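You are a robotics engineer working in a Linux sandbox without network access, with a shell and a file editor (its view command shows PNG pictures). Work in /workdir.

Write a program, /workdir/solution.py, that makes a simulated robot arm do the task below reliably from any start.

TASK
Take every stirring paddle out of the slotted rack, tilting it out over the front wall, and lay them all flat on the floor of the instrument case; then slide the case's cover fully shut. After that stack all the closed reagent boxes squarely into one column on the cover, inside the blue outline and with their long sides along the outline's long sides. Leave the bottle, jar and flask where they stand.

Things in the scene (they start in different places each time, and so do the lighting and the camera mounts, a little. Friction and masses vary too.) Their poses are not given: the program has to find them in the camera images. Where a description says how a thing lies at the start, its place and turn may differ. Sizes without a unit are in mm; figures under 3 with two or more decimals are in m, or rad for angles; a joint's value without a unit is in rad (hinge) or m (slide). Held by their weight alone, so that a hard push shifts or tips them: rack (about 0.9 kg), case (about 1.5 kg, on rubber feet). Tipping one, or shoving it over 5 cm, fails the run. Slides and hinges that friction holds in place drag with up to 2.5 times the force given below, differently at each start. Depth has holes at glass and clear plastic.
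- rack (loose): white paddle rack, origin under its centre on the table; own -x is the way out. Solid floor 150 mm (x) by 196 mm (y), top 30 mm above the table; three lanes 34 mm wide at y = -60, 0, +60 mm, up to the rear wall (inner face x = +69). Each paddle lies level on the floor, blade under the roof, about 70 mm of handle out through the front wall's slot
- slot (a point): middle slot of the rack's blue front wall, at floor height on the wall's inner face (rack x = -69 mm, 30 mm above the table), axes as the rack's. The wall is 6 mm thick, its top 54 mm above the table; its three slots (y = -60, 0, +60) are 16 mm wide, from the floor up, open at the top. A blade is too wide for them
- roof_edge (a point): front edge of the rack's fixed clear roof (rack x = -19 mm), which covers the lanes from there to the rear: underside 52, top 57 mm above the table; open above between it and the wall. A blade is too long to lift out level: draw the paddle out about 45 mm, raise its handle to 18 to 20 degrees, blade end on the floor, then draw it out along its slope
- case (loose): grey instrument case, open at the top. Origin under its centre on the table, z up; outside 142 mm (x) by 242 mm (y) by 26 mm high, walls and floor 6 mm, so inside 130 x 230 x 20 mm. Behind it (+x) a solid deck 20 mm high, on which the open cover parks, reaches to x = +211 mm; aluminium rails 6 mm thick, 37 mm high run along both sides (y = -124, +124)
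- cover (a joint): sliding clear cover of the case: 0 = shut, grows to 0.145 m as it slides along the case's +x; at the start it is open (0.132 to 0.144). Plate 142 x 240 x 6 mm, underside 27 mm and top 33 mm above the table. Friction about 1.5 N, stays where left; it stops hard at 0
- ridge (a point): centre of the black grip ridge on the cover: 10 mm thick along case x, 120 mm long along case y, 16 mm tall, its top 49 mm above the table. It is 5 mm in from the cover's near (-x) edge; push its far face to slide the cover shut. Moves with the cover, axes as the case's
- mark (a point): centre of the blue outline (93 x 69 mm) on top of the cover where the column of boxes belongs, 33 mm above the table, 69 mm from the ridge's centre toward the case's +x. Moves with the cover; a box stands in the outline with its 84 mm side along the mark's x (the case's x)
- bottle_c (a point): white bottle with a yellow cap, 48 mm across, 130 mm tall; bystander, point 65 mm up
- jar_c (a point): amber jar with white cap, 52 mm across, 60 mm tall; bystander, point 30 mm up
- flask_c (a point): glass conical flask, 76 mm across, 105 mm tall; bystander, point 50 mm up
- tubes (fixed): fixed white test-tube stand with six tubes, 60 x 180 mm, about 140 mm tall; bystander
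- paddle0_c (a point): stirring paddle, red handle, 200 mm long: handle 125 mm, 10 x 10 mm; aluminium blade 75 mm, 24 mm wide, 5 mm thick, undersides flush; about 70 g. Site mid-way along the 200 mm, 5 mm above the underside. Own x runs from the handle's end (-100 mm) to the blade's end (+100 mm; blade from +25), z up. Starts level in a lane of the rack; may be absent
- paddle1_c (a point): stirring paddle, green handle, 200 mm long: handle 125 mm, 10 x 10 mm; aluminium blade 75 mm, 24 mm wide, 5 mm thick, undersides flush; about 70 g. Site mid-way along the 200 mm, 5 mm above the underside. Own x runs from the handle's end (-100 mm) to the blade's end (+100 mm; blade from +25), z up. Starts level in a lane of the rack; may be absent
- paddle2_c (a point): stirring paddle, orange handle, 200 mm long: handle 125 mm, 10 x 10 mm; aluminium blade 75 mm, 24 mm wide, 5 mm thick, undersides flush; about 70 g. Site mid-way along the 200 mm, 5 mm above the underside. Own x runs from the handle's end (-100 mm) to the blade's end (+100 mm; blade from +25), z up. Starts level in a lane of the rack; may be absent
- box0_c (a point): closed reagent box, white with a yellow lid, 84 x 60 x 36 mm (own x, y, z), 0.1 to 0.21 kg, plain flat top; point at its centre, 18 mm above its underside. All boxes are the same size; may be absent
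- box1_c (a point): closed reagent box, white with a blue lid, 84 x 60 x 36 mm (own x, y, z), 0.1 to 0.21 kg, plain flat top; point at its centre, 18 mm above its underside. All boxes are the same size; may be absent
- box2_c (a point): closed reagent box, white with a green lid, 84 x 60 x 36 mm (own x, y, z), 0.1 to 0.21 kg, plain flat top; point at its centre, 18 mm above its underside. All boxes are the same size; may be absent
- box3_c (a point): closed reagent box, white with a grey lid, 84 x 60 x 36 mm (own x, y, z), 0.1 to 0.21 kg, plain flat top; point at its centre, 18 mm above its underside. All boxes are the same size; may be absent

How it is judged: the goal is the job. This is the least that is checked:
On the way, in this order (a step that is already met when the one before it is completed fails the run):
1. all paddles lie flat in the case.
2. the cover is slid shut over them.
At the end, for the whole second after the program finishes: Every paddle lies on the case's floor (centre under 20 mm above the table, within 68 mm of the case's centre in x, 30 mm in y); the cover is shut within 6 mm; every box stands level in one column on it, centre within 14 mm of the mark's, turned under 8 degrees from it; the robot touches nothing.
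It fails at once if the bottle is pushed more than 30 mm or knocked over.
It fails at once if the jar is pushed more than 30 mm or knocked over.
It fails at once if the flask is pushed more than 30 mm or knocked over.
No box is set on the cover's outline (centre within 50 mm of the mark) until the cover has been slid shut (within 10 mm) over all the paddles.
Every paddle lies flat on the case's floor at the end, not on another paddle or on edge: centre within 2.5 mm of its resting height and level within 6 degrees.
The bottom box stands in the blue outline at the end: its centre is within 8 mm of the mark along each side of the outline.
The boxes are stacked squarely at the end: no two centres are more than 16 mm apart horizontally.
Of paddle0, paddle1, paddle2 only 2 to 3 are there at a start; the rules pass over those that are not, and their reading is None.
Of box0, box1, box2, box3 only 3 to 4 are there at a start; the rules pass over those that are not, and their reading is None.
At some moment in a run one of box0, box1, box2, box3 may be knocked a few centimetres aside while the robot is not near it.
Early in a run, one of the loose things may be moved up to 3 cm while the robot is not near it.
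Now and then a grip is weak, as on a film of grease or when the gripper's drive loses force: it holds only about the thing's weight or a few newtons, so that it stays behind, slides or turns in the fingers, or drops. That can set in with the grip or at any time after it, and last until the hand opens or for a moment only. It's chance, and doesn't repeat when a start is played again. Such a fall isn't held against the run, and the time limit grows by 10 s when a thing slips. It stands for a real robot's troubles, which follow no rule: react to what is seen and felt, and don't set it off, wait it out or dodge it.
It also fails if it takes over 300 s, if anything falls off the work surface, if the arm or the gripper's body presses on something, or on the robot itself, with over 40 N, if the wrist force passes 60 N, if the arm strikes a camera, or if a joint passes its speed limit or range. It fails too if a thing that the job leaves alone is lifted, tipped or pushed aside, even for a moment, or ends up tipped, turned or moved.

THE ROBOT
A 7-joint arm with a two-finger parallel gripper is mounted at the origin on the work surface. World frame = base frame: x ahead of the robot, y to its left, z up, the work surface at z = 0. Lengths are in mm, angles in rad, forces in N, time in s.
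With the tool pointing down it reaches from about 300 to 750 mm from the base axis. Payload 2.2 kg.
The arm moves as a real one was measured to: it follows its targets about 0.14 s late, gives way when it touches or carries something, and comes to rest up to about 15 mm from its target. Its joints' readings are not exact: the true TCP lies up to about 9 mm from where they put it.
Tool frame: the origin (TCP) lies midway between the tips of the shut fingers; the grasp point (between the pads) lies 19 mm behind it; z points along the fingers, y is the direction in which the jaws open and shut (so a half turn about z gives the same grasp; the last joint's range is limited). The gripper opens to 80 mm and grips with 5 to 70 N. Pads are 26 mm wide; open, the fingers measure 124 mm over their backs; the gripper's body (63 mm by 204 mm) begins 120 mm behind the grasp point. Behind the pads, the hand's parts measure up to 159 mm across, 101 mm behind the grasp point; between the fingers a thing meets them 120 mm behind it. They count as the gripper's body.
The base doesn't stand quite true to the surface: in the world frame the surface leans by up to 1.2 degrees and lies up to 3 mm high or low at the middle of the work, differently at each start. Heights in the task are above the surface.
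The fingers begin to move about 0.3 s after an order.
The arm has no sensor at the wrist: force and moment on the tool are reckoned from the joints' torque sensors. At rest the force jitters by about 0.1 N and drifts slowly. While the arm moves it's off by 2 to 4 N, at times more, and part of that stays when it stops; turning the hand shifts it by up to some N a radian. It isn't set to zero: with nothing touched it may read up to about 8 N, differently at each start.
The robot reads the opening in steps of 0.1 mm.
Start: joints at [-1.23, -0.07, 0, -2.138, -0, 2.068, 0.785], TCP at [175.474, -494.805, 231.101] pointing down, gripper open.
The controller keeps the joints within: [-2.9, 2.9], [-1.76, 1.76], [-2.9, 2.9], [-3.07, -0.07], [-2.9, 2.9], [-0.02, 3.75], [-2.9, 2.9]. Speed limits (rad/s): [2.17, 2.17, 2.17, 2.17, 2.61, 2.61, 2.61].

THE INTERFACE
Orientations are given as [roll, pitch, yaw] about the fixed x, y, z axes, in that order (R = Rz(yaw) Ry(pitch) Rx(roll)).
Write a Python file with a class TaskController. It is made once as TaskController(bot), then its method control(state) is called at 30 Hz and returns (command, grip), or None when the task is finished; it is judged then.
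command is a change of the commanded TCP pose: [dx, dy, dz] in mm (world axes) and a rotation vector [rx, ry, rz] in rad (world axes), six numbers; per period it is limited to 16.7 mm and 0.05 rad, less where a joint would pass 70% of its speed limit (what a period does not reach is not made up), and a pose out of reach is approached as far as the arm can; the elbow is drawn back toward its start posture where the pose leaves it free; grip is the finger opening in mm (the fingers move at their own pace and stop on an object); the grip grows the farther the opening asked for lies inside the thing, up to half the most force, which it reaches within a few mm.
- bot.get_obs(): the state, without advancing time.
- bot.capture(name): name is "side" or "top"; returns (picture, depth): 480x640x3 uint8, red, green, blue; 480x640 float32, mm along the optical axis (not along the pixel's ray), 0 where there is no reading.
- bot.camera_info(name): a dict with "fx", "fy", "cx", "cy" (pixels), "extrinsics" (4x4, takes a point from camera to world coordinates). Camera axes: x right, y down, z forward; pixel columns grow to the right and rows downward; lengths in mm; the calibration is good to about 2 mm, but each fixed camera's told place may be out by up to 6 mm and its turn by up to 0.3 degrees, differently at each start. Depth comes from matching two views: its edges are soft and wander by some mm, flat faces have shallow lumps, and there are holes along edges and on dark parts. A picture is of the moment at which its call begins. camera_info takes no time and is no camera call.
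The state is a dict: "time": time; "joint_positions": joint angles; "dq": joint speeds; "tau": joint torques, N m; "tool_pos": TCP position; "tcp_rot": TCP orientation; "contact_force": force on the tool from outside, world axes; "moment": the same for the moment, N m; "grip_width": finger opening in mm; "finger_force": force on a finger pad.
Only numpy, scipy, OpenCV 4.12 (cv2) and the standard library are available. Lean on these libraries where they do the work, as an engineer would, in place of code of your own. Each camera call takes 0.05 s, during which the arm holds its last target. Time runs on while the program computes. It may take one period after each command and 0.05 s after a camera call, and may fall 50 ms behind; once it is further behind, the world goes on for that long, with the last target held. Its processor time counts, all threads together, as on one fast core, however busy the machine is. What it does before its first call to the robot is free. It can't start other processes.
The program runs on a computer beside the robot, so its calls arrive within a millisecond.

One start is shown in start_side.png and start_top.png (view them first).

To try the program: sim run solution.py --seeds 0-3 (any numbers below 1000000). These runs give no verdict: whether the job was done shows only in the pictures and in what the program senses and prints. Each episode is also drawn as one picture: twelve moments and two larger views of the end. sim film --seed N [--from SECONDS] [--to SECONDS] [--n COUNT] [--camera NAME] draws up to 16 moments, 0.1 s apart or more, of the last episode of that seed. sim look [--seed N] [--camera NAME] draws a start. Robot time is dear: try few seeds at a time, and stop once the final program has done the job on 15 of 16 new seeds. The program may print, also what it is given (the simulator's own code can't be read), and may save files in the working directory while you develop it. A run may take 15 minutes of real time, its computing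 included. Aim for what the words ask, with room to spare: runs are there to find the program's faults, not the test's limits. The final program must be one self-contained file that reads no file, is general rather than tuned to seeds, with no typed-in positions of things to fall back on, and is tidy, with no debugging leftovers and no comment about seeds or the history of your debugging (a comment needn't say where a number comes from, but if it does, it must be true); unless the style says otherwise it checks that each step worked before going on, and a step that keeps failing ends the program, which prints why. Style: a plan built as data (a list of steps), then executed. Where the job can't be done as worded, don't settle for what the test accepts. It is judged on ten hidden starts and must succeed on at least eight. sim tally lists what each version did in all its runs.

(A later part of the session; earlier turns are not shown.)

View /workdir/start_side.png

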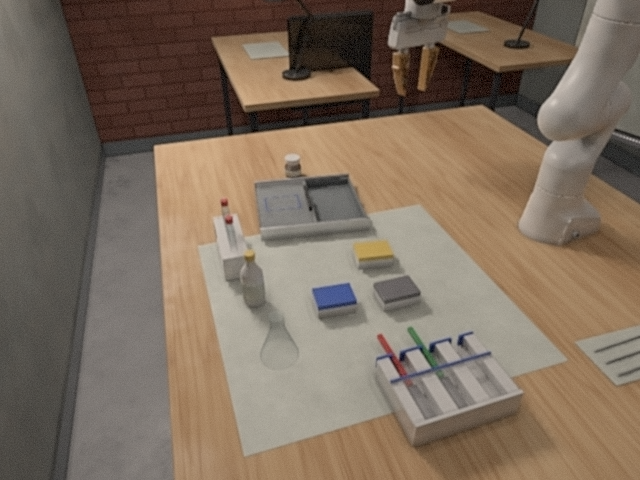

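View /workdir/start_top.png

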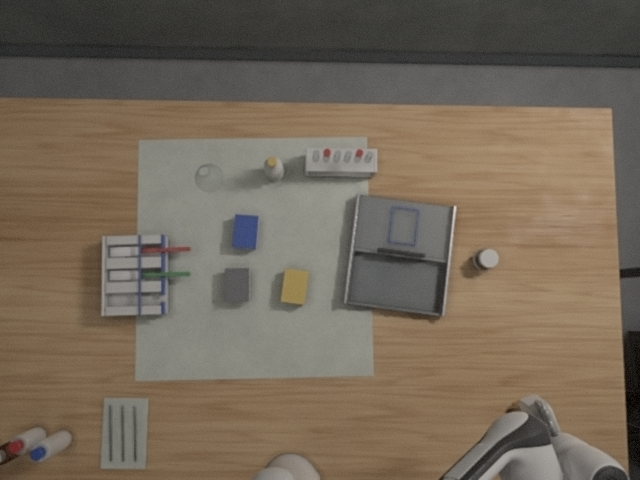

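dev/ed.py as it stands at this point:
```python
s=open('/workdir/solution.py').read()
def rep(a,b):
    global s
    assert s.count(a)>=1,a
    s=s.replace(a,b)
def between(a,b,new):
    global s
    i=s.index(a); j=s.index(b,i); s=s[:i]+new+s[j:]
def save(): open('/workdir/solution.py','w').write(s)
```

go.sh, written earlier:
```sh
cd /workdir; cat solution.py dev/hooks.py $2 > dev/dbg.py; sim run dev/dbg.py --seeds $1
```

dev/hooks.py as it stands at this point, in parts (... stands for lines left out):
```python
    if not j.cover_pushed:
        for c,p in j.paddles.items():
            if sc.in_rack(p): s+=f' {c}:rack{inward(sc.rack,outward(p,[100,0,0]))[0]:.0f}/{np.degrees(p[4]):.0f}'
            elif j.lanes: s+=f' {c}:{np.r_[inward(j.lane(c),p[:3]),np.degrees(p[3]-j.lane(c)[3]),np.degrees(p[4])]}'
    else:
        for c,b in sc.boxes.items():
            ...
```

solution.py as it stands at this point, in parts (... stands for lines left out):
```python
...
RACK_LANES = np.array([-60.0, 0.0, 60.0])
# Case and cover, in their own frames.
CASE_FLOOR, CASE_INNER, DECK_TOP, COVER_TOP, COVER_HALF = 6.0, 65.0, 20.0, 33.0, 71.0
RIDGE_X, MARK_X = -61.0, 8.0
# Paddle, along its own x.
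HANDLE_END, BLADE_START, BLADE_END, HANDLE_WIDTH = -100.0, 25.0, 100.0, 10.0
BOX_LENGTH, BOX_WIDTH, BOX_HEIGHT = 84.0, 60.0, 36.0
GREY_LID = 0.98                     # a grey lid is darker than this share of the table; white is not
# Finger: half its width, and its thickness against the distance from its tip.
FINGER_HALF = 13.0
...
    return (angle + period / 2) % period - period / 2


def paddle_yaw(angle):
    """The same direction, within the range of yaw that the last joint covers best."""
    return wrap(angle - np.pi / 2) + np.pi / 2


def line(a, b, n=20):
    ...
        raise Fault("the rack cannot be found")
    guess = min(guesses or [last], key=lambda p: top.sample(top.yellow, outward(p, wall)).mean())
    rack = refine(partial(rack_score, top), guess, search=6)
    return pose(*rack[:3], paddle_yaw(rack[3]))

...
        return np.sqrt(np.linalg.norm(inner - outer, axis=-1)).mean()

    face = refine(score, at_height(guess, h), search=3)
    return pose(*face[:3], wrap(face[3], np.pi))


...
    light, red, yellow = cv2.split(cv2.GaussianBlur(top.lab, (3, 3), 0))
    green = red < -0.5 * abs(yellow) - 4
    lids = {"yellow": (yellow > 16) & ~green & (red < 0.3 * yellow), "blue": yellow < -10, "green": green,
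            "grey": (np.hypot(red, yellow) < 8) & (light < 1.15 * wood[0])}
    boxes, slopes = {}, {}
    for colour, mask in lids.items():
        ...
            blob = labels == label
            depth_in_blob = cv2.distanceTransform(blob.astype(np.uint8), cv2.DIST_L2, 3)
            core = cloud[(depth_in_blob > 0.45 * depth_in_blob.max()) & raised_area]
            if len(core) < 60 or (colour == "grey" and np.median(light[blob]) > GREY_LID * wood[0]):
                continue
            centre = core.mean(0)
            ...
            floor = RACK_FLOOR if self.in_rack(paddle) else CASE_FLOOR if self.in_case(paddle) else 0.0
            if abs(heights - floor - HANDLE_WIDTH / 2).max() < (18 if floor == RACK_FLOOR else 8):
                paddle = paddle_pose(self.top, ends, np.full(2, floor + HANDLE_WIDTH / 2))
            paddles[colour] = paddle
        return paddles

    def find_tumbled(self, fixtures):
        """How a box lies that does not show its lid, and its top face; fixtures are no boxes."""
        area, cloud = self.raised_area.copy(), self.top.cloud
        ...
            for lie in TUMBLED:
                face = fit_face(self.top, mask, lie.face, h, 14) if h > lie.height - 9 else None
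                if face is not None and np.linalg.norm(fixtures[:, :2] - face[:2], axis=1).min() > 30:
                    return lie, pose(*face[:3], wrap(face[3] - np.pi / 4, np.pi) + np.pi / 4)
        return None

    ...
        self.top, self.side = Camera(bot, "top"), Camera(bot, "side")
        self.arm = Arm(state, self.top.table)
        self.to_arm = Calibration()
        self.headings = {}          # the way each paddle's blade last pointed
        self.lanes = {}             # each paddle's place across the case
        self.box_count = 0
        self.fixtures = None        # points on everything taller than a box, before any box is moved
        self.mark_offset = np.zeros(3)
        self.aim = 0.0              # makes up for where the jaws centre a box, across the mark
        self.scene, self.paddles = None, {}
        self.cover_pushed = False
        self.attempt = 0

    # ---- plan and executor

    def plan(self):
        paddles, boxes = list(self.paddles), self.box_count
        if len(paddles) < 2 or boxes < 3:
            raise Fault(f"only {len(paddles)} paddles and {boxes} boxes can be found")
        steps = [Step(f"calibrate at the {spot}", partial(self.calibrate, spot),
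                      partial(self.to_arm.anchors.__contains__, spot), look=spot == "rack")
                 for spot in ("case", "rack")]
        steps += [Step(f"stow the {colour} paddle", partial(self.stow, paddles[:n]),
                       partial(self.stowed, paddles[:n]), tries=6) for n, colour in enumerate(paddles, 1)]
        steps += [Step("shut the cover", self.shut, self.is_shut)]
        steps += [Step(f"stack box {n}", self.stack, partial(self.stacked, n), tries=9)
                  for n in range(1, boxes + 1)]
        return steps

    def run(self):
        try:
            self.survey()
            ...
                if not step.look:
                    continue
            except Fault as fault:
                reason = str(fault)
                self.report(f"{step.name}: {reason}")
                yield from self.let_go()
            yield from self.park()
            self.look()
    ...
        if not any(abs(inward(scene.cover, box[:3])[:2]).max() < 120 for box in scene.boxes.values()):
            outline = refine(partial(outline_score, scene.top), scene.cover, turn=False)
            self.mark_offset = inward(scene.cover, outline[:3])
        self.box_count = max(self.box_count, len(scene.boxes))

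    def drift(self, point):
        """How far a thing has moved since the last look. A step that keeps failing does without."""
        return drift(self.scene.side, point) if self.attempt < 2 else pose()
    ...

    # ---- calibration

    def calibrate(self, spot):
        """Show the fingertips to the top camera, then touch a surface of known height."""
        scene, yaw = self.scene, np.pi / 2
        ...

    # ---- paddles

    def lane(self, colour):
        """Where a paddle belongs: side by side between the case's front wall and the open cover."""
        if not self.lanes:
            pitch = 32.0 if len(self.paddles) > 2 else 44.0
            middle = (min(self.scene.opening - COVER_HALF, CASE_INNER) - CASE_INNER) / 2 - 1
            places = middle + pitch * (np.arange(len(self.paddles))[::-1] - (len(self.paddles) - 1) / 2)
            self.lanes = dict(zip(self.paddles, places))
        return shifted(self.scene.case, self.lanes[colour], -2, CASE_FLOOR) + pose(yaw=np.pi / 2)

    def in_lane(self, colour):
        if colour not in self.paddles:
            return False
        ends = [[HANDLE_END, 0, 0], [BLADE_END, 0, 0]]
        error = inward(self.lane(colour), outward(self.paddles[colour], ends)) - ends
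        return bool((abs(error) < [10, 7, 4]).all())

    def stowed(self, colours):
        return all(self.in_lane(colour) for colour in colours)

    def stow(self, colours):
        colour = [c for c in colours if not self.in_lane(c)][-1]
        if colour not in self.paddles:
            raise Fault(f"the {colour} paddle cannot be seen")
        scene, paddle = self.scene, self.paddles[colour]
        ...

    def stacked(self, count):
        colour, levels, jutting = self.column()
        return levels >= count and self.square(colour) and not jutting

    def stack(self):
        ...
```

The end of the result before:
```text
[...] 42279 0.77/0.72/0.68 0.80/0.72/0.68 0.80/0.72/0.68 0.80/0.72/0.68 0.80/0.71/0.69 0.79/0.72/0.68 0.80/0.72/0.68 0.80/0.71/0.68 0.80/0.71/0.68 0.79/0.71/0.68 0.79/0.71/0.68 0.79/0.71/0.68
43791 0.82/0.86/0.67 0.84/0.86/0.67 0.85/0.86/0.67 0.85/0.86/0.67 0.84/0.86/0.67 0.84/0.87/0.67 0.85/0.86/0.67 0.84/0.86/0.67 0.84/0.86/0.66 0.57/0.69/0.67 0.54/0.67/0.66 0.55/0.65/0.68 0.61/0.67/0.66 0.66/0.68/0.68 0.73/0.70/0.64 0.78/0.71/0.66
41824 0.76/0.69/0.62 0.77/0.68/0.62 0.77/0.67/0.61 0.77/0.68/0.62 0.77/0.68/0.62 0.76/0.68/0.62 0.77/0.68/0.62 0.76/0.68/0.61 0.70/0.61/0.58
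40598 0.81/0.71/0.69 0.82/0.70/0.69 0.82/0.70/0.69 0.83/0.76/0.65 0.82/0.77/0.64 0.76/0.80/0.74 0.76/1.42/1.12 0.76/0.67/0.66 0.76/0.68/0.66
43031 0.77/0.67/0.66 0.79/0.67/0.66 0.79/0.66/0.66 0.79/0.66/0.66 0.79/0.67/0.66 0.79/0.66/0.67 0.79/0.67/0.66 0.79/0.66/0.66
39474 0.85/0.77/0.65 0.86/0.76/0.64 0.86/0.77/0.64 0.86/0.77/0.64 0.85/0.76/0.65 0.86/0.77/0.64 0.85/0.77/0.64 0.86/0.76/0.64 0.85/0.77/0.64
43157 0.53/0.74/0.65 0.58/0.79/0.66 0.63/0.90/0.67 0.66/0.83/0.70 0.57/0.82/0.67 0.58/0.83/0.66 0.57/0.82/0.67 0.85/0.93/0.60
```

```bash
cd /workdir/dev; python3 - <<'E'
from ed import *
between("GREY_LID = ","# Finger","")
rep('''if len(core) < 60 or (colour == "grey" and np.median(light[blob]) > GREY_LID * wood[0]):''',"if len(core) < 60:")
rep("(light < 1.15 * wood[0])","(light < 1.05 * wood[0])")
rep('''def paddle_yaw(angle):
    """The same direction, within the range of yaw that the last joint covers best."""
    return wrap(angle - np.pi / 2) + np.pi / 2
''','''def easy_yaw(angle, period=2 * np.pi):
    """The same direction, within the range of yaw that the last joint covers best."""
    middle = 0.75
    return wrap(angle - middle, period) + middle
''')
rep("paddle_yaw","easy_yaw")
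rep("return pose(*face[:3], wrap(face[3], np.pi))","return pose(*face[:3], easy_yaw(face[3], np.pi))")
rep("return lie, pose(*face[:3], wrap(face[3] - np.pi / 4, np.pi) + np.pi / 4)","return lie, face")
rep("middle = 0.75","middle = 0.55")
rep('''    def find_tumbled(self''','''    def shows_grey_lid(self, box):
        """Tells a grey lid from a white underside in shadow, also by its dark rim above the white wall."""
        x, y, _ = inward(box, self.side.camera.position)
        if abs(y) > abs(x):
            wall = line((-32, 1, 0), (32, 1, 0)) * [1, np.sign(y) * BOX_WIDTH / 2, 1]
        else:
            wall = line((1, -22, 0), (1, 22, 0)) * [np.sign(x) * BOX_LENGTH / 2, 1, 1]
        rim, body = np.median(self.side.sample(self.side.light, outward(box, [wall - [0, 0, 4], wall - [0, 0, 18]])), 1)
        lid = np.median(self.top.sample(self.top.light, outward(box, wall / 2)))
        return lid / self.wood[0] * rim / body < 0.87

    def find_tumbled(self''')
rep('''        self.box_count = max(self.box_count, len(scene.boxes))
''','''        if self.box_mishap and "grey" in scene.boxes and not scene.shows_grey_lid(scene.boxes["grey"]):
            del scene.boxes["grey"]
        if self.fixtures is None:
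            self.box_count = max(self.box_count, len(scene.boxes))
''')
rep('''                reason = str(fault)
''','''                reason = str(fault)
                self.box_mishap = self.fixtures is not None
''')
rep("        self.cover_pushed = False\n","        self.cover_pushed = self.box_mishap = False\n")
rep("        self.lanes = {}             # each paddle's place across the case\n","")
rep("# the way each paddle's blade last pointed","# for each paddle found in the rack: the way its blade last pointed")
between("    def plan(self)","    def run(self)",'''    def plan(self):
        colours = list(CASE_LANES)
        steps = [Step("find the paddles and boxes", partial(self.arm.wait, 0.5), self.all_found)]
        steps += [Step(f"calibrate at the {spot}", partial(self.calibrate, spot), partial(self.calibrated, spot),
                       look=spot == "rack") for spot in ("case", "rack")]
        steps += [Step(f"stow the {colour} paddle, if there is one", partial(self.stow, colours[:n]),
                       partial(self.stowed, colours[:n]), tries=6) for n, colour in enumerate(colours, 1)]
        steps += [Step("shut the cover", self.shut, self.is_shut)]
        steps += [Step(f"stack box {n} of up to 4", self.stack, partial(self.stacked, n), tries=9)
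                  for n in range(1, 5)]
        return steps

''')
rep("levels >= count and","levels >= min(count, self.box_count) and")
rep('''    def drift(self, point):''','''    def all_found(self):
        return len(self.headings) >= 2 and self.box_count >= 3

    def drift(self, point):''')
rep('''    def calibrate(self, spot):''','''    def calibrated(self, spot):
        return spot in self.to_arm.anchors

    def calibrate(self, spot):''')
rep('''            paddles[colour] = paddle
''','''            if colour in headings or self.in_rack(paddle):
                paddles[colour] = paddle
''')
rep("RIDGE_X, MARK_X = -61.0, 8.0\n",'''RIDGE_X, MARK_X = -61.0, 8.0
CASE_LANES = {"red": 32.0, "green": 0.0, "orange": -32.0}       # where each paddle goes, across the case
''')
between("    def lane(self","        if colour not in self.paddles:\n            raise",'''    def lane(self, colour):
        """Where a paddle belongs: side by side between the case's front wall and the open cover."""
        middle = (min(self.scene.opening - COVER_HALF, CASE_INNER) - CASE_INNER) / 2
        return shifted(self.scene.case, middle + CASE_LANES[colour], -2, CASE_FLOOR) + pose(yaw=np.pi / 2)

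    def misplacement(self, colour):
        """How far a paddle is from lying flat and alone in its lane; under 1 is good."""
        if colour not in self.paddles:
            return np.inf if colour in self.headings else 0.0
        paddle, ends = self.paddles[colour], [[HANDLE_END, 0, 0], [BLADE_END, 0, 0]]
        error = (abs(inward(self.lane(colour), outward(paddle, ends)) - ends) / [10, 7, 4]).max()
        blade = outward(paddle, [[BLADE_START, 0, 0], [BLADE_END, 0, 0]])
        overlaps = any(within(other, blade, BLADE_END + 15, BLADE_WIDTH + 1).any()
                       for name, other in self.paddles.items() if name != colour)
        return error + overlaps

    def stowed(self, colours):
        return max(map(self.misplacement, colours)) < 1

    def stow(self, colours):
        colour = max(colours, key=self.misplacement)
''')
rep("HANDLE_END, BLADE_START, BLADE_END, HANDLE_WIDTH = -100.0, 25.0, 100.0, 10.0","HANDLE_END, BLADE_START, BLADE_END = -100.0, 25.0, 100.0\nHANDLE_WIDTH, BLADE_WIDTH = 10.0, 24.0")
save()
h=open('hooks.py').read().replace("elif j.lanes:","else:");open('hooks.py','w').write(h)
E
cd ..; awk 'length>120{print FILENAME":"FNR}' solution.py; cat solution.py | sed -n '1,110p;385,1100p'
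```

```bash
cd /workdir; sh dev/go.sh 10-13 | sed 's/rack \[[^]]*\]//;s/slopes.*//' | grep -v ': done'
```

```text
"""Stow the stirring paddles in the case, shut its cover and stack the reagent boxes on it.

The job is a list of steps (Job.plan). Each step has an action and a check; the executor looks at
the scene after every action and repeats the step until its check holds or its tries run out.

Lengths are in mm, angles in rad. Everything is located in the table frame: the world frame laid
onto the work surface as the top camera sees it. A pose is [x, y, height, yaw, pitch].
The hand's pose is that of its fingertips, with z pointing back up the fingers and y along the jaws.
"""
from collections import deque
from dataclasses import dataclass
from functools import partial
from typing import Callable

import cv2
import numpy as np
from scipy import ndimage, optimize
from scipy.spatial import cKDTree
from scipy.spatial.transform import Rotation

RATE = 30

# Rack, in its own frame.
RACK_FLOOR, ROOF_TOP, ROOF_EDGE, RACK_FRONT = 30.0, 57.0, -19.0, -75.0
RACK_LANES = np.array([-60.0, 0.0, 60.0])
# Case and cover, in their own frames.
CASE_FLOOR, CASE_INNER, DECK_TOP, COVER_TOP, COVER_HALF = 6.0, 65.0, 20.0, 33.0, 71.0
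RIDGE_X, MARK_X = -61.0, 8.0
CASE_LANES = {"red": 32.0, "green": 0.0, "orange": -32.0}       # where each paddle goes, across the case
# Paddle, along its own x.
HANDLE_END, BLADE_START, BLADE_END = -100.0, 25.0, 100.0
HANDLE_WIDTH, BLADE_WIDTH = 10.0, 24.0
BOX_LENGTH, BOX_WIDTH, BOX_HEIGHT = 84.0, 60.0, 36.0
# Finger: half its width, and its thickness against the distance from its tip.
FINGER_HALF = 13.0
FINGER_TAPER = ([0, 17, 37, 57, 77, 120], [1.5, 10, 19.5, 27, 33, 39.5])

# The way out of the rack: (rack x of the blade's end, pitch). The handle rises as the paddle is
# drawn, which keeps it above boxes in front of the rack and the blade 5 mm under the roof.
TILT_PATH = [(56, np.radians(4)), (41, np.radians(9)), (26, np.radians(13)), (11, np.radians(20))]
SLOPE_DRAW = 48.0
PADDLE_SINK = 4.0                   # the fingertips reach this far below a held paddle
# Ways to grasp a box: (offset along it, height of the tips, opening, cost).
BOX_GRASPS = [(x, z, w, abs(x) / 8 + (z - 10) / 8)
              for x in (0, -12, 12, -24, 24) for z in (10, 16, 21) for w in (78.0, 73.0, 68.0)]
CARRY_HEIGHT = 66.0                 # underside of a carried thing: clears the rack, case and boxes
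PARK = np.array([310.0, 0.0, 200.0, 0.0, 0.0])    # the arm is out of both cameras' way here
FAST, MEDIUM, SLOW, CREEP = 330.0, 130.0, 35.0, 20.0

# The arm's reach, as a map of the table.
CELL = 2.0
MAP = np.stack(np.mgrid[260:860:CELL, -640:640:CELL], -1)


@dataclass
class Lie:
    """A way in which a box can lie after a fall."""
    face: tuple         # its top face: along the pads, across the jaws
    height: float
    quarter_turns: int  # about the jaws' axis, that bring it upright or at least onto its end


TUMBLED = [Lie((BOX_LENGTH, BOX_WIDTH), BOX_HEIGHT, 2),     # upside down
           Lie((BOX_HEIGHT, BOX_WIDTH), BOX_LENGTH, 1),     # on its end
           Lie((BOX_LENGTH, BOX_HEIGHT), BOX_WIDTH, 1)]     # on its side


class Fault(Exception):
    """An action went wrong; the step may be tried again."""


# ---------------------------------------------------------------------------- geometry

def pose(x=0.0, y=0.0, h=0.0, yaw=0.0, pitch=0.0):
    return np.array([x, y, h, yaw, pitch], float)


def axes(p):
    return Rotation.from_euler("ZY", p[3:]).as_matrix()


def outward(p, points):
    """Points given in the frame of pose p, in the table frame."""
    return np.asarray(points, float) @ axes(p).T + p[:3]


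def inward(p, points):
    """Points given in the table frame, in the frame of pose p."""
    return (np.asarray(points, float) - p[:3]) @ axes(p)


def shifted(p, x=0.0, y=0.0, z=0.0):
    """Pose p moved along its own axes."""
    return np.r_[outward(p, [x, y, z]), p[3:]]


def raised(p, dh):
    return p + pose(h=dh)


def at_height(p, h):
    return np.r_[p[:2], h, p[3:]]


def within(p, points, half_x, half_y):
    """Which points lie over the rectangle of these half sizes around pose p."""
    return (abs(inward(p, points)[..., :2]) < [half_x, half_y]).all(-1)


def on_map(points):
    for colour, mask in lids.items():
        count, labels = cv2.connectedComponents(solid(mask & raised_area))
        for label in range(1, count):
            blob = labels == label
            depth_in_blob = cv2.distanceTransform(blob.astype(np.uint8), cv2.DIST_L2, 3)
            core = cloud[(depth_in_blob > 0.45 * depth_in_blob.max()) & raised_area]
            if len(core) < 60:
                continue
            centre = core.mean(0)
            slope = np.linalg.lstsq(core[:, :2] - centre[:2], core[:, 2] - centre[2], rcond=None)[0]
            lid = solid(blob & (abs((cloud - centre) @ np.r_[-slope, 1]) < 16))
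            h = BOX_HEIGHT if centre[2] < BOX_HEIGHT + 5 else centre[2]
            box = fit_face(top, lid, (BOX_LENGTH, BOX_WIDTH), h, 21)
            if box is not None:
                boxes[colour], slopes[colour] = box, slope
    return boxes, slopes


def handle_tint(view, colour):
    return -view.red if colour == "green" else view.red


def find_handles(top, wood):
    """Both ends of each coloured handle, as seen from the top camera (their height is open)."""
    h = 20.0
    _, red, yellow = cv2.split(top.map(top.lab, h))
    thin_red = cv2.morphologyEx(red, cv2.MORPH_TOPHAT, disc(26))
    thin_green = cv2.morphologyEx(-red, cv2.MORPH_TOPHAT, disc(26))
    reddish = (thin_red > 4.5) & (red > wood[1] + 3) & (yellow > -2)
    pure_red = reddish & (yellow < 0.7 * red) & (red > 12)
    masks = {"red": pure_red, "green": (thin_green > 6) & (red < -6) & (yellow < -1.5 * red),
             "orange": reddish & (yellow > 0.7 * red) & (cv2.dilate(pure_red.astype(np.uint8), disc(14)) == 0)}
    handles = {}
    for colour, mask in masks.items():
        mask = mask.astype(np.uint8)
        labels = cv2.connectedComponents(cv2.dilate(mask, disc(26)))[1] * mask
        sizes = np.bincount(labels.ravel(), minlength=2)[1:]
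        if sizes.max() < 110:
            continue
        cells = MAP[labels == 1 + sizes.argmax()].astype(np.float32)
        dx, dy, x, y = cv2.fitLine(cells, cv2.DIST_HUBER, 0, 0.01, 0.01).ravel()
        tint, core = handle_tint(top, colour), line((-40, 0, 0), (40, 0, 0), 30)
        centre = pose(x, y, h, np.arctan2(dy, dx))
        axis = refine(lambda p: top.stripe(tint, p, core, [0, 8, 0]) - 0.01 * inward(centre, p[:3])[0] ** 2, centre)
        steps = np.arange(-100.0, 100.0)
        points = np.outer(steps, [1, 0, 0])
        middle, left, right = top.sample(tint, outward(axis, [points, points + [0, 11, 0], points - [0, 11, 0]]))
        profile = middle - (left + right) / 2
        covered = ndimage.binary_opening(profile > 0.5 * np.median(profile[60:140]), np.ones(6))
        if covered.sum() > 60:
            handles[colour] = outward(axis, points[covered][[0, -1]])
    return handles


def paddle_pose(top, ends, heights):
    """The pose (underside, mid-length) of a paddle whose handle runs from ends[0] to ends[1]."""
    end, junction = top.camera.slide(ends, np.asarray(heights, float))
    dx, dy, dh = junction - end
    handle = pose(*end, easy_yaw(np.arctan2(dy, dx)), -np.arctan2(dh, np.hypot(dx, dy)))
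    return shifted(handle, -HANDLE_END, 0, -HANDLE_WIDTH / 2)


def handle_heights(top, side, colour, ends):
    """The heights of a handle's two ends that make the side camera agree with the top one."""
    tint, points = handle_tint(side, colour), line((HANDLE_END + 4, 0, 5), (BLADE_START - 4, 0, 5), 30)

    def cost(heights):
        return -side.stripe(tint, paddle_pose(top, ends, heights), points, [0, 12, 0])

    span = slice(3, 100, 5)
    return optimize.fmin(cost, optimize.brute(cost, (span, span), finish=None), xtol=0.3, ftol=np.inf, disp=False)


def handle_slide(side, colour, paddle):
    """How far along its axis a held paddle lies beyond its expected pose."""
    steps = np.arange(BLADE_START - 55, BLADE_START + 55)
    points = np.stack(np.broadcast_arrays(steps[:, None], np.arange(-6, 7, 2.0), 5.0), -1)
    profile = side.sample(handle_tint(side, colour), outward(paddle, points)).max(1)
    level = (np.median(profile[:30]) + np.percentile(profile, 10)) / 2
    return steps[np.argmax(np.cumsum(profile - level))] - BLADE_START


def find_fingertips(top, hand):
    """Where the top camera sees the shut fingers of a leaning hand that reports this pose."""
    face = FINGER_HALF * np.sign(inward(hand, top.camera.position)[0])
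    along = np.linspace(3, 45, 22)
    outline = np.vstack([np.c_[np.full(22, face), s * np.interp(along, *FINGER_TAPER), along] for s in (-1, 1)])
    normals = np.repeat([[0, -2.5, -1.2], [0, 2.5, -1.2]], 22, 0)

    def score(p):
        inner, outer = top.sample(top.lab, outward(p, [outline - normals, outline + normals]))
        return (inner - outer)[:, 2].mean() + 0.25 * abs(inner - outer)[:, 0].mean()

    seen = refine(score, hand, turn=False, search=24)
    if score(seen) < 3:
        raise Fault("the fingertips cannot be made out")
    return seen


def choose_grasp(obstacles, width, choices):
    """The grasp that leaves the fingers most room around a thing, and that room.

    Each choice is (offset along the thing, height of the tips, opening, cost in mm of room).
    """
    x, y, z = obstacles.T

    def room(offset, tip, opening):
        gaps = np.max([abs(x - offset) - FINGER_HALF - 2, tip - z,
                       abs(y) - opening / 2 - np.interp(z - tip, *FINGER_TAPER)], 0)
        return min(gaps.min(initial=np.inf), (opening - width) / 2, 8.0)

    best = max(choices, key=lambda choice: room(*choice[:3]) - choice[3])[:3]
    return best, room(*best)


class Scene:
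    """Everything found in one look from both cameras."""

    def __init__(self, top_camera, side_camera, last=None):
        self.top, self.side = top, side = View(top_camera, 3), View(side_camera, 2)
        cloud = top.cloud
        self.heights = heights = cloud[..., 2].astype(np.float32)
        self.wood = np.median(top.lab[abs(heights) < 8][::7], 0)
        self.rack = find_rack(top, last and last.rack)
        self.cover = find_cover(top, last and last.cover)
        self.opening = find_opening(top, heights, self.cover)
        self.case = shifted(self.cover, -self.opening)

        over_deck = within(shifted(self.case, 138), cloud, 76, 127)
        self.raised_area = ((heights > np.where(over_deck, 38, 22)) & (heights < 200)
                            & ~(within(self.rack, cloud, 80, 103) & (heights < 70)))
        self.boxes, self.slopes = find_boxes(top, cloud, self.raised_area, self.wood)

        points = np.vstack([cloud[(heights > 20) & (heights < 190)], self.clear_things()])
        self.obstacles = points[on_map(points)]

    def clear_things(self):
        """Points on what depth misses: the cover, the roof, and glassware, taken to be a cone."""
        rows, columns = np.nonzero(self.top.holes)
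        points = self.top.camera.cast(np.c_[columns, rows], COVER_TOP)
        glass = ~within(self.cover, points, 82, 132) & ~within(self.rack, points, 95, 115)
        pixels_from_rim = cv2.distanceTransform(self.top.holes.astype(np.uint8), cv2.DIST_L2, 3)[rows, columns]
        points[glass, 2] = np.clip(10 + 9 * pixels_from_rim[glass], 30, 105)
        return points

    def find_paddles(self, headings):
        """Pose of each paddle; its blade is at the end nearer to the direction it last pointed in."""
        paddles = {}
        for colour, ends in find_handles(self.top, self.wood).items():
            heading = headings[colour] if colour in headings else self.rack[3]
            if inward(pose(yaw=heading), ends[1] - ends[0])[0] < 0:
                ends = ends[::-1]
            heights = handle_heights(self.top, self.side, colour, ends)
            paddle = paddle_pose(self.top, ends, heights)
            floor = RACK_FLOOR if self.in_rack(paddle) else CASE_FLOOR if self.in_case(paddle) else 0.0
            if abs(heights - floor - HANDLE_WIDTH / 2).max() < (18 if floor == RACK_FLOOR else 8):
                paddle = paddle_pose(self.top, ends, np.full(2, floor + HANDLE_WIDTH / 2))
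            if colour in headings or self.in_rack(paddle):
                paddles[colour] = paddle
        return paddles

    def shows_grey_lid(self, box):
        """Tells a grey lid from a white underside in shadow, also by its dark rim above the white wall."""
        x, y, _ = inward(box, self.side.camera.position)
        if abs(y) > abs(x):
            wall = line((-32, 1, 0), (32, 1, 0)) * [1, np.sign(y) * BOX_WIDTH / 2, 1]
        else:
            wall = line((1, -22, 0), (1, 22, 0)) * [np.sign(x) * BOX_LENGTH / 2, 1, 1]
        rim, body = np.median(self.side.sample(self.side.light, outward(box, [wall - [0, 0, 4], wall - [0, 0, 18]])), 1)
        lid = np.median(self.top.sample(self.top.light, outward(box, wall / 2)))
        return lid / self.wood[0] * rim / body < 0.87

    def find_tumbled(self, fixtures):
        """How a box lies that does not show its lid, and its top face; fixtures are no boxes."""
        area, cloud = self.raised_area.copy(), self.top.cloud
        for box in self.boxes.values():
            area &= ~(within(box, cloud, BOX_LENGTH / 2 + 4, BOX_WIDTH / 2 + 4) & (self.heights < box[2] + 15))
        count, labels = cv2.connectedComponents(solid(area))
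        for label in range(1, count):
            h = np.nanpercentile(self.heights[labels == label], 65)
            mask = solid((labels == label) & (abs(self.heights - h) < 20))
            for lie in TUMBLED:
                face = fit_face(self.top, mask, lie.face, h, 14) if h > lie.height - 9 else None
                if face is not None and np.linalg.norm(fixtures[:, :2] - face[:2], axis=1).min() > 30:
                    return lie, face
        return None

    def lid_side(self, face):
        """Which way (+1 or -1 along x) the lid of a box on its end faces: that rim is not white."""
        rim = line((BOX_HEIGHT / 2 - 4, -20, 0), (BOX_HEIGHT / 2 - 4, 20, 0))
        light, red, yellow = self.top.sample(self.top.lab, outward(face, [rim, -rim])).mean(1).T
        return 1 if np.argmax(np.hypot(red, yellow) - light) == 0 else -1

    def free_spot(self, yaw):
        """A pose on the table, in easy reach, far from everything and farthest from tall things."""
        spots = np.array([(r * np.cos(a), r * np.sin(a), 0) for r in np.arange(420, 561, 20)
                          for a in np.arange(-0.48, 0.5, 0.04)])
        spots = spots[~within(shifted(self.case, 70), spots, 200, 190), :2]
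        room, headroom = (cKDTree(self.obstacles[self.obstacles[:, 2] > h, :2]).query(spots)[0] for h in (0, 85))
        return pose(*spots[np.argmax(np.minimum(room, 80) + np.minimum(headroom, 260) / 3)], yaw=yaw)

    def in_rack(self, paddle):
        """Whether the blade is down in a lane, behind the front wall."""
        shoulder, end = inward(self.rack, outward(paddle, [[BLADE_START, 0, 0], [BLADE_END, 0, 0]]))
< truncated lines 315-521 >
...ross the mark
        self.scene, self.paddles = None, {}
        self.cover_pushed = self.box_mishap = False
        self.attempt = 0

    # ---- plan and executor

    def plan(self):
        colours = list(CASE_LANES)
        steps = [Step("find the paddles and boxes", partial(self.arm.wait, 0.5), self.all_found)]
        steps += [Step(f"calibrate at the {spot}", partial(self.calibrate, spot), partial(self.calibrated, spot),
                       look=spot == "rack") for spot in ("case", "rack")]
        steps += [Step(f"stow the {colour} paddle, if there is one", partial(self.stow, colours[:n]),
                       partial(self.stowed, colours[:n]), tries=6) for n, colour in enumerate(colours, 1)]
        steps += [Step("shut the cover", self.shut, self.is_shut)]
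        steps += [Step(f"stack box {n} of up to 4", self.stack, partial(self.stacked, n), tries=9)
                  for n in range(1, 5)]
        return steps

    def run(self):
        try:
            self.survey()
            for step in self.plan():
                yield from self.execute(step)
            self.report("the job is done")
        except Fault as fault:
            self.report(f"giving up: {fault}")

    def execute(self, step):
        reason = None
        for self.attempt in range(step.tries + 1):
            if step.done():
                self.report(f"{step.name}: done")
                return
            if self.attempt == step.tries:
                raise Fault(f"'{step.name}' failed {step.tries} times, last because {reason}")
            reason = "its check did not hold"
            try:
                yield from step.act()
                if not step.look:
                    continue
            except Fault as fault:
                reason = str(fault)
                self.box_mishap = self.fixtures is not None
                self.report(f"{step.name}: {reason}")
                yield from self.let_go()
            yield from self.park()
            self.look()

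    def report(self, text):
        print(f"{self.arm.state['time']:6.1f} s  {text}")

    # ---- looking

    def survey(self):
        """The first look, which also brings the side camera into the top camera's frame."""
        scene = Scene(self.top, self.side)
        cover = refine(partial(outline_score, scene.top), scene.cover, turn=False)
        seen = [refine(partial(rack_score, scene.side), scene.rack, turn=False, search=21),
                refine(partial(outline_score, scene.side), cover, turn=False, search=21)]
        self.side.align(seen, [scene.rack, cover])
        self.look(scene)

    def look(self, scene=None):
        self.scene = scene = scene or Scene(self.top, self.side, self.scene)
        if not self.cover_pushed:
            self.paddles = scene.find_paddles(self.headings)
            self.headings.update({colour: paddle[3] for colour, paddle in self.paddles.items()})
        if not any(abs(inward(scene.cover, box[:3])[:2]).max() < 120 for box in scene.boxes.values()):
            outline = refine(partial(outline_score, scene.top), scene.cover, turn=False)
            self.mark_offset = inward(scene.cover, outline[:3])
        if self.box_mishap and "grey" in scene.boxes and not scene.shows_grey_lid(scene.boxes["grey"]):
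            del scene.boxes["grey"]
        if self.fixtures is None:
            self.box_count = max(self.box_count, len(scene.boxes))

    def all_found(self):
        return len(self.headings) >= 2 and self.box_count >= 3

    def drift(self, point):
        """How far a thing has moved since the last look. A step that keeps failing does without."""
        return drift(self.scene.side, point) if self.attempt < 2 else pose()

    # ---- moving in the camera's frame

    def move(self, *waypoints, **options):
        return self.arm.move(*((self.to_arm(p), speed) for p, speed in waypoints), **options)

    def probe(self, *waypoints):
        return self.arm.probe(*((self.to_arm(p), speed) for p, speed in waypoints))

    def approach(self, hand, point):
        """Come down to 45 mm above a pose of the hand, unless the thing at the point has moved."""
        yield from self.move((raised(hand, 135), FAST))
        if np.linalg.norm(self.drift(point)) > 4:
            raise Fault("the target has moved")
        yield from self.move((raised(hand, 45), MEDIUM))

    def height_over(self, p):
        return self.arm.position[2] - self.to_arm(p)[2]

    def park(self):
        """Rise clear of whatever is near the fingers, then leave the cameras' view."""
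        here = self.arm.target
        near = self.scene.obstacles[np.linalg.norm(self.scene.obstacles[:, :2] - here[:2], axis=1) < 150]
        clear = max(here[2] + 50, near[:, 2].max(initial=0) + 30)
        park = at_height(PARK, max(PARK[2], clear))
        yield from self.arm.move((raised(here, 12), SLOW), (at_height(here, clear), MEDIUM), (park, FAST), limit=25)
        yield from self.arm.wait(0.2)

    def let_go(self):
        """After a fault, free the fingers where they are."""
        self.arm.halt()
        yield from self.arm.release(min(80.0, max(self.arm.grip, self.arm.state["grip_width"] + 14)))

    def set_down(self, hand):
        """Lower the hand until it or its load rests, expecting that to be at the given pose."""
        if not (yield from self.probe((raised(hand, 24), MEDIUM / 2), (raised(hand, -12), CREEP))):
            raise Fault("nothing was felt underneath")

    # ---- calibration

    def calibrated(self, spot):
        return spot in self.to_arm.anchors

    def calibrate(self, spot):
        """Show the fingertips to the top camera, then touch a surface of known height."""
        scene, yaw = self.scene, np.pi / 2
        if spot == "case":
            shown, touched = shifted(scene.case, -5, 40, 65), shifted(scene.case, -5, 0, CASE_FLOOR)
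        else:
            shown, touched = shifted(scene.rack, 8, 30, 85), shifted(scene.rack, 25, 30, ROOF_TOP)
        sight = shown[:3] - self.top.position
        slant = np.arctan2(sight[1], -sight[2])
        shown[3:] = yaw, np.sign(slant) * np.radians(40) - slant
        touched[3] = yaw
        self.arm.grip = 0.0
        here = self.arm.target
        yield from self.arm.move((at_height(here, max(here[2], 120)), MEDIUM))
        yield from self.move((at_height(shown, 150), FAST), (shown, MEDIUM))
        yield from self.arm.settle(1.5)
        told = np.r_[self.arm.position, self.arm.target[3:]]
        seen = find_fingertips(View(self.top, 2), told)
        yield from self.move((at_height(touched, shown[2]), MEDIUM))
        if not (yield from self.probe((raised(touched, 22), MEDIUM / 2), (raised(touched, -22), CREEP))):
            raise Fault("no surface was felt")
        lift = self.arm.position[2] - touched[2]
        if abs(lift) > 18:
            raise Fault("the surface was felt at the wrong height")
        self.to_arm.anchors[spot] = self.top.slide(seen[:3], told[2] - lift), told[:3]

    # ---- paddles

    def lane(self, colour):
        """Where a paddle belongs: side by side between the case's front wall and the open cover."""
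        middle = (min(self.scene.opening - COVER_HALF, CASE_INNER) - CASE_INNER) / 2
        return shifted(self.scene.case, middle + CASE_LANES[colour], -2, CASE_FLOOR) + pose(yaw=np.pi / 2)

    def misplacement(self, colour):
        """How far a paddle is from lying flat and alone in its lane; under 1 is good."""
        if colour not in self.paddles:
            return np.inf if colour in self.headings else 0.0
        paddle, ends = self.paddles[colour], [[HANDLE_END, 0, 0], [BLADE_END, 0, 0]]
        error = (abs(inward(self.lane(colour), outward(paddle, ends)) - ends) / [10, 7, 4]).max()
        blade = outward(paddle, [[BLADE_START, 0, 0], [BLADE_END, 0, 0]])
        overlaps = any(within(other, blade, BLADE_END + 15, BLADE_WIDTH + 1).any()
                       for name, other in self.paddles.items() if name != colour)
        return error + overlaps

    def stowed(self, colours):
        return max(map(self.misplacement, colours)) < 1

    def stow(self, colours):
        colour = max(colours, key=self.misplacement)
        if colour not in self.paddles:
            raise Fault(f"the {colour} paddle cannot be seen")
        scene, paddle = self.scene, self.paddles[colour]
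        in_rack = scene.in_rack(paddle)
        offsets = np.arange(-80.0, 1.0, 10.0)
        preferred = -70 if in_rack else (-70, -30, 0)[self.attempt % 3]
        if in_rack:
            x, y, z = inward(scene.rack, paddle[:3])
            paddle = shifted(scene.rack, x, RACK_LANES[abs(RACK_LANES - y).argmin()], z) + pose(pitch=paddle[4])
            offsets = [x for x in offsets if x == offsets[0] or
                       inward(scene.rack, outward(paddle, [x, 0, 0]))[0] < RACK_FRONT - FINGER_HALF - 10]
        (offset, _, opening), _ = choose_grasp(
            scene.around(paddle, (200, HANDLE_WIDTH)), HANDLE_WIDTH,
            [(x, -PADDLE_SINK, w, abs(x - preferred) / 25) for x in offsets for w in (28.0, 22.0, 17.0)])

        def hand(p):
            return shifted(p, offset, 0, -PADDLE_SINK)

        self.arm.grip = opening
        grasp = hand(paddle)
        yield from self.approach(grasp, outward(paddle, [-20, 0, 5]))
        if (yield from self.probe((raised(grasp, 18), MEDIUM / 2), (grasp, CREEP))) and self.height_over(grasp) > 7:
            raise Fault("the fingers landed on something")
        yield from self.arm.settle()
        yield from self.arm.grasp(HANDLE_WIDTH)
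        if in_rack:
            paddle = yield from self.draw_out(colour, paddle, hand)
        elif scene.roof_overlap(paddle):
            paddle = shifted(paddle, -scene.roof_overlap(paddle) - 15, 0, 1)
            yield from self.move((hand(paddle), SLOW), limit=10)
        yield from self.lay_in_case(colour, paddle, hand)

    def draw_out(self, colour, paddle, hand):
        """Tilt a held paddle out of the rack; returns its pose, free of the roof."""
        end = shifted(paddle, BLADE_END)
        start = inward(self.scene.rack, end[:3])[0]
        level_end = pose(*end[:2], RACK_FLOOR + 1, end[3])

        def drawn(x, pitch):
            return shifted(shifted(level_end, min(x - start, 0)) + pose(pitch=max(pitch, paddle[4])), -BLADE_END)

        tilted = [drawn(x, pitch) for x, pitch in TILT_PATH if x < start + 12 or x == TILT_PATH[-1][0]]
        free = shifted(tilted[-1], -SLOPE_DRAW)
        for stage in (tilted, [free]):
            yield from self.move(*((hand(p), SLOW) for p in stage), limit=10)
            yield from self.arm.wait(0.15)
            if handle_slide(View(self.side), colour, stage[-1]) > 12:
                yield from self.move((hand(tilted[-1]), SLOW), (hand(drawn(TILT_PATH[-1][0], TILT_PATH[0][1])), SLOW))
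                raise Fault("the paddle slid in the fingers")
        return free

    def lay_in_case(self, colour, paddle, hand):
        lowest = outward(paddle, [[HANDLE_END, 0, 0], [BLADE_END, 0, 0]])[:, 2].min()
        lifted = raised(paddle, max(10.0, CARRY_HEIGHT - lowest))
        lane = self.lane(colour)
        start, above = hand(lifted), hand(at_height(lane, CARRY_HEIGHT))
        self.headings[colour] = lane[3]
        yield from self.move((start, MEDIUM / 2), (self.scene.detour(start, above), FAST / 2), (above, FAST))
        lane = lane + self.drift(outward(self.scene.cover, [-30, 0, COVER_TOP]))
        yield from self.move((hand(at_height(lane, 50)), MEDIUM / 2))
        yield from self.set_down(raised(hand(lane), PADDLE_SINK))
        self.arm.target[2] += 1
        yield from self.arm.release(HANDLE_WIDTH + 11)

    # ---- cover

    def is_shut(self):
        return self.cover_pushed and self.scene.opening < 3.5

    def shut(self):
        """Push the ridge's far face with the flat side of the shut fingers, up to the hard stop.

        The case slides under little more force than its cover, so the push ends as soon as the pads
        feel more than the cover's drag, and a few mm past the stop at the latest.
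        """
        contact, h = RIDGE_X + 5 + FINGER_HALF, COVER_TOP + 6
        behind, stop = shifted(self.scene.cover, contact + 16, 0, h), shifted(self.scene.case, contact, 0, h)
        self.arm.grip = 0.0
        yield from self.approach(behind, outward(self.scene.cover, [-20, 0, COVER_TOP]))
        yield from self.move((raised(behind, 12), MEDIUM / 2), (behind, CREEP), limit=9)
        yield from self.arm.settle(1.5)
        self.cover_pushed, drag = True, []
        near = shifted(stop, 15)
        for self.arm.target in self.arm.path([(self.to_arm(near), 60.0), (self.to_arm(shifted(stop, -4)), 12.0)]):
            yield from self.arm.tick()
            left = inward(self.to_arm(stop), self.arm.position)[0]
            felt = self.arm.state["finger_force"]
            if 20 < left < self.scene.opening - 15:
                drag.append(felt)
            if felt > 10 or (drag and left < 12 and felt > np.median(drag) + 0.8):
                break
        self.arm.halt()
        yield from self.arm.move((shifted(self.arm.target, 10), SLOW))

    # ---- boxes

    @property
    def mark(self):
        return shifted(self.scene.cover, *(self.mark_offset + [MARK_X, 0, COVER_TOP]))

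    def column(self):
        """The column's top box, its height in boxes, and whether anything juts out lower down."""
        mark, boxes = self.mark, self.scene.boxes
        on_mark = [c for c, box in boxes.items()
                   if np.linalg.norm(box[:2] - mark[:2]) < 75 and box[2] > COVER_TOP + BOX_HEIGHT - 12]
        if not on_mark:
            return None, 0, False
        colour = max(on_mark, key=lambda c: boxes[c][2])
        points = self.scene.obstacles
        for footprint in [mark] + [box for c, box in boxes.items() if c != colour]:
            points = points[~within(footprint, points, BOX_LENGTH / 2 + 13, BOX_WIDTH / 2 + 13)]
        jutting = (within(mark, points, 90, 80) & (points[:, 2] > mark[2] + 28)).sum() > 40
        return colour, round((boxes[colour][2] - COVER_TOP) / BOX_HEIGHT), jutting

    def leans(self, colour):
        return np.linalg.norm(self.scene.slopes[colour]) > 0.33

    def square(self, colour):
        box, mark = self.scene.boxes[colour], self.mark
        return (abs(inward(mark, box[:3])[:2]).max() < 5 and abs(wrap(box[3] - mark[3], np.pi)) < 0.06
                and not self.leans(colour))

    def stacked(self, count):
        colour, levels, jutting = self.column()
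        return levels >= min(count, self.box_count) and self.square(colour) and not jutting

    def stack(self):
        """One move toward a square column: right a fallen box, mend the column, or add a box to it."""
        boxes, mark, obstacles = self.scene.boxes, self.mark, self.scene.obstacles
        if self.fixtures is None:
            self.fixtures = obstacles[(obstacles[:, 2] > 50) & ~within(self.scene.cover, obstacles, 90, 130)]
        top, levels, jutting = self.column()
```

```text
seed 10: ran (154.47 s, 1.52 s of it while the program computed)
  peaks (forces smoothed over 0.04 s; joint_speed as a share of its limit): {'wrist_N': 9.29, 'joint_speed': 0.76}
  printed:
       look 0.4 open 136.5 case [ 490.2 -285.7    5.3]  red:rack66/-0 green:rack64/-0 orange:rack64/-0
       look 21.0 open 136.5 case [ 490.2 -286.4    5.5]  red:rack66/-0 green:rack64/-0 orange:rack63/-0
       slide -3.0
       slide -3.0
       set_down dh -0.3 exy [ 0.4 -0.3] w 5.9 ff 38.4
       look 42.2 open 136.5 case [ 490.1 -285.9    5.4]  red:[ 0.2  0.1  0.   0.3 -0. ] green:rack64/-0 orange:rack64/-0
       slide -3.0
       slide -4.0
       set_down dh -1.0 exy [ 0.8 -0.9] w 5.9 ff 39.7
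       look 63.5 open 136.5 case [ 490.1 -286.3    5.5]  red:[ 0.3  0.2  0.   0.  -0. ] green:[-0.4 -0.7  0.  -0.7 -0. ] orange:rack63/-0
       slide -2.0
       slide -3.0
       set_down dh -0.7 exy [ 1.  -1.2] w 5.9 ff 38.3
       look 84.7 open 136.5 case [ 490.1 -286.     5.4]  red:[ 0.9  0.4  0.   0.2 -0. ] green:[-0.9 -0.5  0.  -0.7 -0. ] orange:[-0.2 -0.6  0.  -0.3 -0. ]
       look 97.6 open -1.0 case [ 490.2 -286.3    5.7]  yellow:[478.   1.  36.] green:[688. -25.  36.] grey:[675.  81.  36.] (None, 0, False) 
       carry yellow ((0, 10, 78.0), 8.0)
       set_down dh 0.4 exy [ 1.  -0.4] w 57.8 ff 35.0
       look 112.2 open -1.0 case [ 490.3 -286.3    5.7]  yellow:[ 0.5  2.9 36.9  0.1] green:[688. -26.  36.] grey:[675.  81.  36.] ('yellow', 1, np.False_) 
       carry green ((0, 10, 78.0), 8.0)
     119.0 s  stack box 2 of up to 4: it slipped out of the fingers
       look 122.9 open -1.0 case [ 490.3 -286.3    5.6]  yellow:[ 0.6  3.  36.5  0.2] green:[689. -24.  36.] grey:[675.  82.  36.] ('yellow', 1, np.False_) 
       carry green ((0, 10, 78.0), 8.0)
       set_down dh -1.4 exy [ 1.3 -0.4] w 57.9 ff 35.0
       look 137.6 open -1.0 case [ 490.2 -286.3    5.7]  green:[ 1.9  3.2 72.6 -0.3] grey:[675.  81.  36.] ('green', 2, np.False_) 
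       carry grey ((0, 10, 78.0), 8.0)
       set_down dh -1.3 exy [ 0.7 -0.5] w 57.9 ff 35.0
       look 152.9 open -1.0 case [ 490.2 -286.3    5.5]  grey:[  1.2   2.5 107.5  -0.6] ('grey', 3, np.False_) 
     152.9 s  the job is done
    anchors {'case': (array([ 483.3, -243.4,   59.4]), array([-0.5, -3.4,  5.3])), 'rack': (array([579.2, 336.8,  85.8]), array([ 4. , -5.2,  4. ]))}
    weak at 31.6 (4.3 after grip) for 1.4 f 19.5 holding 10 h 103
    weak at 118.3 (0.1 after grip) for 0.7 f 4.7 holding 60 h 15
    q range [-1.2 -0.8 -0.4 -2.8 -0.5  1.6 -1.7] [ 0.6  0.8  0.3 -1.1  0.5  2.6  1.1]
    id 47026
seed 11: ran (122.57 s, 1.24 s of it while the program computed)
  peaks (forces smoothed over 0.04 s; joint_speed as a share of its limit): {'wrist_N': 6.82, 'joint_speed': 0.76}
  printed:
       look 0.4 open 142.0 case [ 478.3 -216.4   -6.5]  red:rack62/-0 green:rack61/-0
       look 21.6 open 139.5 case [ 481.1 -217.1   -6.3]  red:rack62/-0 green:rack60/-0
       slide -1.0
       slide -3.0
       set_down dh 0.5 exy [ 0.9 -0.9] w 7.6 ff 39.0
       look 42.4 open 139.5 case [ 481.1 -216.9   -6.3]  red:[ 0.6 -0.   0.  -0.2 -0. ] green:rack61/-0
       slide -2.0
       slide -5.0
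       set_down dh 0.3 exy [ 0.8 -1. ] w 7.6 ff 38.5
       look 63.0 open 139.5 case [ 481.3 -216.8   -6.4]  red:[ 0.4  0.3  0.   0.1 -0. ] green:[-1.   0.6  0.  -0.1 -0. ]
       look 75.8 open -1.0 case [ 477.5 -216.8   -6.4]  yellow:[496. -18.  36.] blue:[477.  94.  36.] green:[718. 158.  36.] (None, 0, False) 
       carry yellow ((0, 10, 78.0), 8.0)
       set_down dh -0.7 exy [ 1.2 -0.2] w 58.0 ff 35.0
       look 89.9 open -1.0 case [ 477.5 -216.8   -6.2]  yellow:[-0.2  1.8 36.6 -1. ] blue:[477.  94.  36.] green:[718. 158.  36.] ('yellow', 1, np.False_) 
       carry blue ((0, 10, 78.0), 8.0)
       set_down dh 0.7 exy [-0.3  0.3] w 58.1 ff 35.0
       look 105.5 open -1.5 case [ 477.9 -216.7   -6.5]  blue:[-4.   1.5 73.6  0.3] green:[718. 158.  36.] ('blue', 2, np.False_) 
       carry green ((0, 10, 78.0), 8.0)
       set_down dh -1.6 exy [ 1.  -0.2] w 58.1 ff 35.0
       look 120.9 open -1.0 case [ 477.5 -216.7   -6.4]  green:[  0.    1.6 109.2  -1.1] ('green', 3, np.False_) 
     120.9 s  the job is done
    anchors {'case': (array([ 472.4, -173.2,   63.9]), array([ 6.2, -2.9,  1. ])), 'rack': (array([451.2, 393.7,  84.3]), array([14.4, -2.9,  1.6]))}
    q range [-1.2 -0.8 -0.4 -2.9 -0.4  1.7 -1.7] [ 0.8  0.9  0.4 -1.2  0.6  2.7  1.1]
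    id 40715
seed 12: ran (124.67 s, 1.2 s of it while the program computed)
  peaks (forces smoothed over 0.04 s; joint_speed as a share of its limit): {'wrist_N': 8.59, 'joint_speed': 0.77}
  printed:
       look 0.4 open 143.0 case [ 499.3 -251.8   -6.6]  red:rack65/-0 green:rack60/-0
       look 22.0 open 142.5 case [ 499.5 -252.2   -6.5]  red:rack65/-0 green:rack60/-0
       slide 1.0
       slide 1.0
       set_down dh -0.5 exy [ 0.6 -0.4] w 5.9 ff 38.9
       look 43.5 open 142.5 case [ 499.6 -251.9   -6.6]  red:[ 1.   0.4  0.  -0.2 -0. ] green:rack60/-0
       slide 0.0
       slide -2.0
       set_down dh -0.8 exy [ 0.7 -0.8] w 5.9 ff 39.2
       look 64.9 open 142.5 case [ 499.6 -252.3   -6.4]  red:[ 1.9  0.3  0.  -0.6 -0. ] green:[-1.2  0.2  0.  -0.5 -0. ]
       look 78.4 open 0.5 case [ 499.4 -251.5   -7. ]  blue:[683. -17.  36.] green:[665. 134.  36.] grey:[537. 105.  36.] (None, 0, False) 
       carry blue ((0, 10, 78.0), 8.0)
       set_down dh -0.3 exy [ 0.8 -0. ] w 57.9 ff 35.0
       look 93.0 open 0.5 case [ 499.4 -251.5   -7.3]  blue:[ 1.   1.8 35.4  1. ] green:[665. 134.  36.] grey:[536. 105.  36.] ('blue', 1, np.False_) 
       carry grey ((0, 10, 78.0), 8.0)
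       set_down dh -0.3 exy [-0.   0.2] w 57.9 ff 34.9
       look 107.7 open 0.5 case [ 499.5 -251.5   -7.2]  green:[665. 134.  36.] grey:[-1.3  1.  71.2  1.3] ('grey', 2, np.False_) 
       carry green ((0, 10, 78.0), 8.0)
       set_down dh -0.1 exy [ 0.9 -0.6] w 57.8 ff 35.0
       look 123.0 open 0.5 case [ 499.5 -251.5   -7.2]  green:[  0.9   0.5 106.8  -0.2] ('green', 3, np.False_) 
     123.0 s  the job is done
    anchors {'case': (array([ 502.3, -201.6,   63.6]), array([-2. , -9.3,  1.5])), 'rack': (array([507. , 414.9,  86.8]), array([ 3.2, -8.1, -0.4]))}
    weak at 28.7 (0.1 after grip) for 5.4 f 5.5 holding 10 h 26
    q range [-1.2 -0.9 -0.4 -2.9 -0.5  1.6 -1.7] [ 0.8  0.8  0.4 -1.2  0.5  2.6  1.3]
    id 41165
seed 13: ran (148.55 s, 1.37 s of it while the program computed)
  peaks (forces smoothed over 0.04 s; joint_speed as a share of its limit): {'wrist_N': 9.06, 'joint_speed': 0.75}
  printed:
       look 0.4 open 142.5 case [ 505.5 -255.3   -9. ]  red:rack65/-0 green:rack62/-0 orange:rack59/-0
       look 22.4 open 142.5 case [ 505.7 -255.5   -8.9]  red:rack66/-0 green:rack61/-0 orange:rack58/-0
       slide -1.0
       slide -1.0
       set_down dh -0.5 exy [0.3 0.1] w 5.9 ff 38.5
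       look 44.2 open 142.5 case [ 505.6 -255.2   -9.1]  red:[ 3.8  1.7  0.   0.  -0. ] green:rack61/-0 orange:rack59/-0
       slide -1.0
       slide -2.0
       set_down dh -0.8 exy [ 0.6 -0.7] w 5.9 ff 39.3
       look 65.9 open 142.5 case [ 505.5 -256.1   -8.7]  red:[ 4.3  1.9  0.  -0.2 -0. ] green:[ 4.   1.1  0.  -0.5 -0. ] orange:rack59/-0
       slide -1.0
       slide -2.0
       set_down dh -0.8 exy [ 1.  -1.1] w 5.9 ff 38.8
       look 87.4 open 142.5 case [ 505.8 -255.4   -9. ]  red:[ 4.4  1.8  0.  -0.1 -0. ] green:[ 4.   1.7  0.   0.  -0. ] orange:[ 1.5  0.9  0.   0.1 -0. ]
       look 100.7 open 0.0 case [ 505.  -256.2   -8.1]  yellow:[451. 167.  36.] green:[451.  -2.  36.] grey:[627. 128.  36.] (None, 0, False) 
       carry green ((0, 10, 78.0), 8.0)
       set_down dh -0.4 exy [ 1.7 -0.5] w 57.9 ff 35.0
       look 115.6 open 1.5 case [ 505.  -256.3   -8.4]  yellow:[452. 167.  36.] green:[ 1.   2.3 36.3  0. ] grey:[627. 128.  36.] ('green', 1, np.False_) 
       carry grey ((0, 10, 78.0), 8.0)
       set_down dh -0.2 exy [ 0.4 -0.5] w 57.9 ff 35.0
       look 130.6 open 1.5 case [ 505.  -256.3   -8.3]  yellow:[451. 167.  36.] grey:[-0.2  3.3 72.3  0.6] ('grey', 2, np.False_) 
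       carry yellow ((0, 10, 78.0), 8.0)
       set_down dh 0.9 exy [ 0.6 -0.1] w 57.8 ff 35.0
       look 146.9 open 2.0 case [ 504.6 -256.1   -8.3]  yellow:[ -1.6   3.6 108.3   0.3] ('yellow', 3, np.False_) 
     146.9 s  the job is done
    anchors {'case': (array([ 514.7, -210. ,   67.8]), array([-6.7, -4.8, -2.8])), 'rack': (array([460. , 451.5,  85. ]), array([ 1. , -5.9, -2.7]))}
    weak at 29.3 (0.1 after grip) for 5.4 f 16.2 holding 10 h 23
    q range [-1.2 -0.8 -0.5 -2.8 -0.4  1.6 -1.6] [ 0.8  0.7  0.4 -1.3  0.5  2.7  1. ]
    id 46462
seed 10 drawn, picture: /workdir/pics/film_29_10.png
seed 11 drawn, picture: /workdir/pics/film_29_11.png
seed 12 drawn, picture: /workdir/pics/film_29_12.png
seed 13 drawn, picture: /workdir/pics/film_29_13.png
4 run
```

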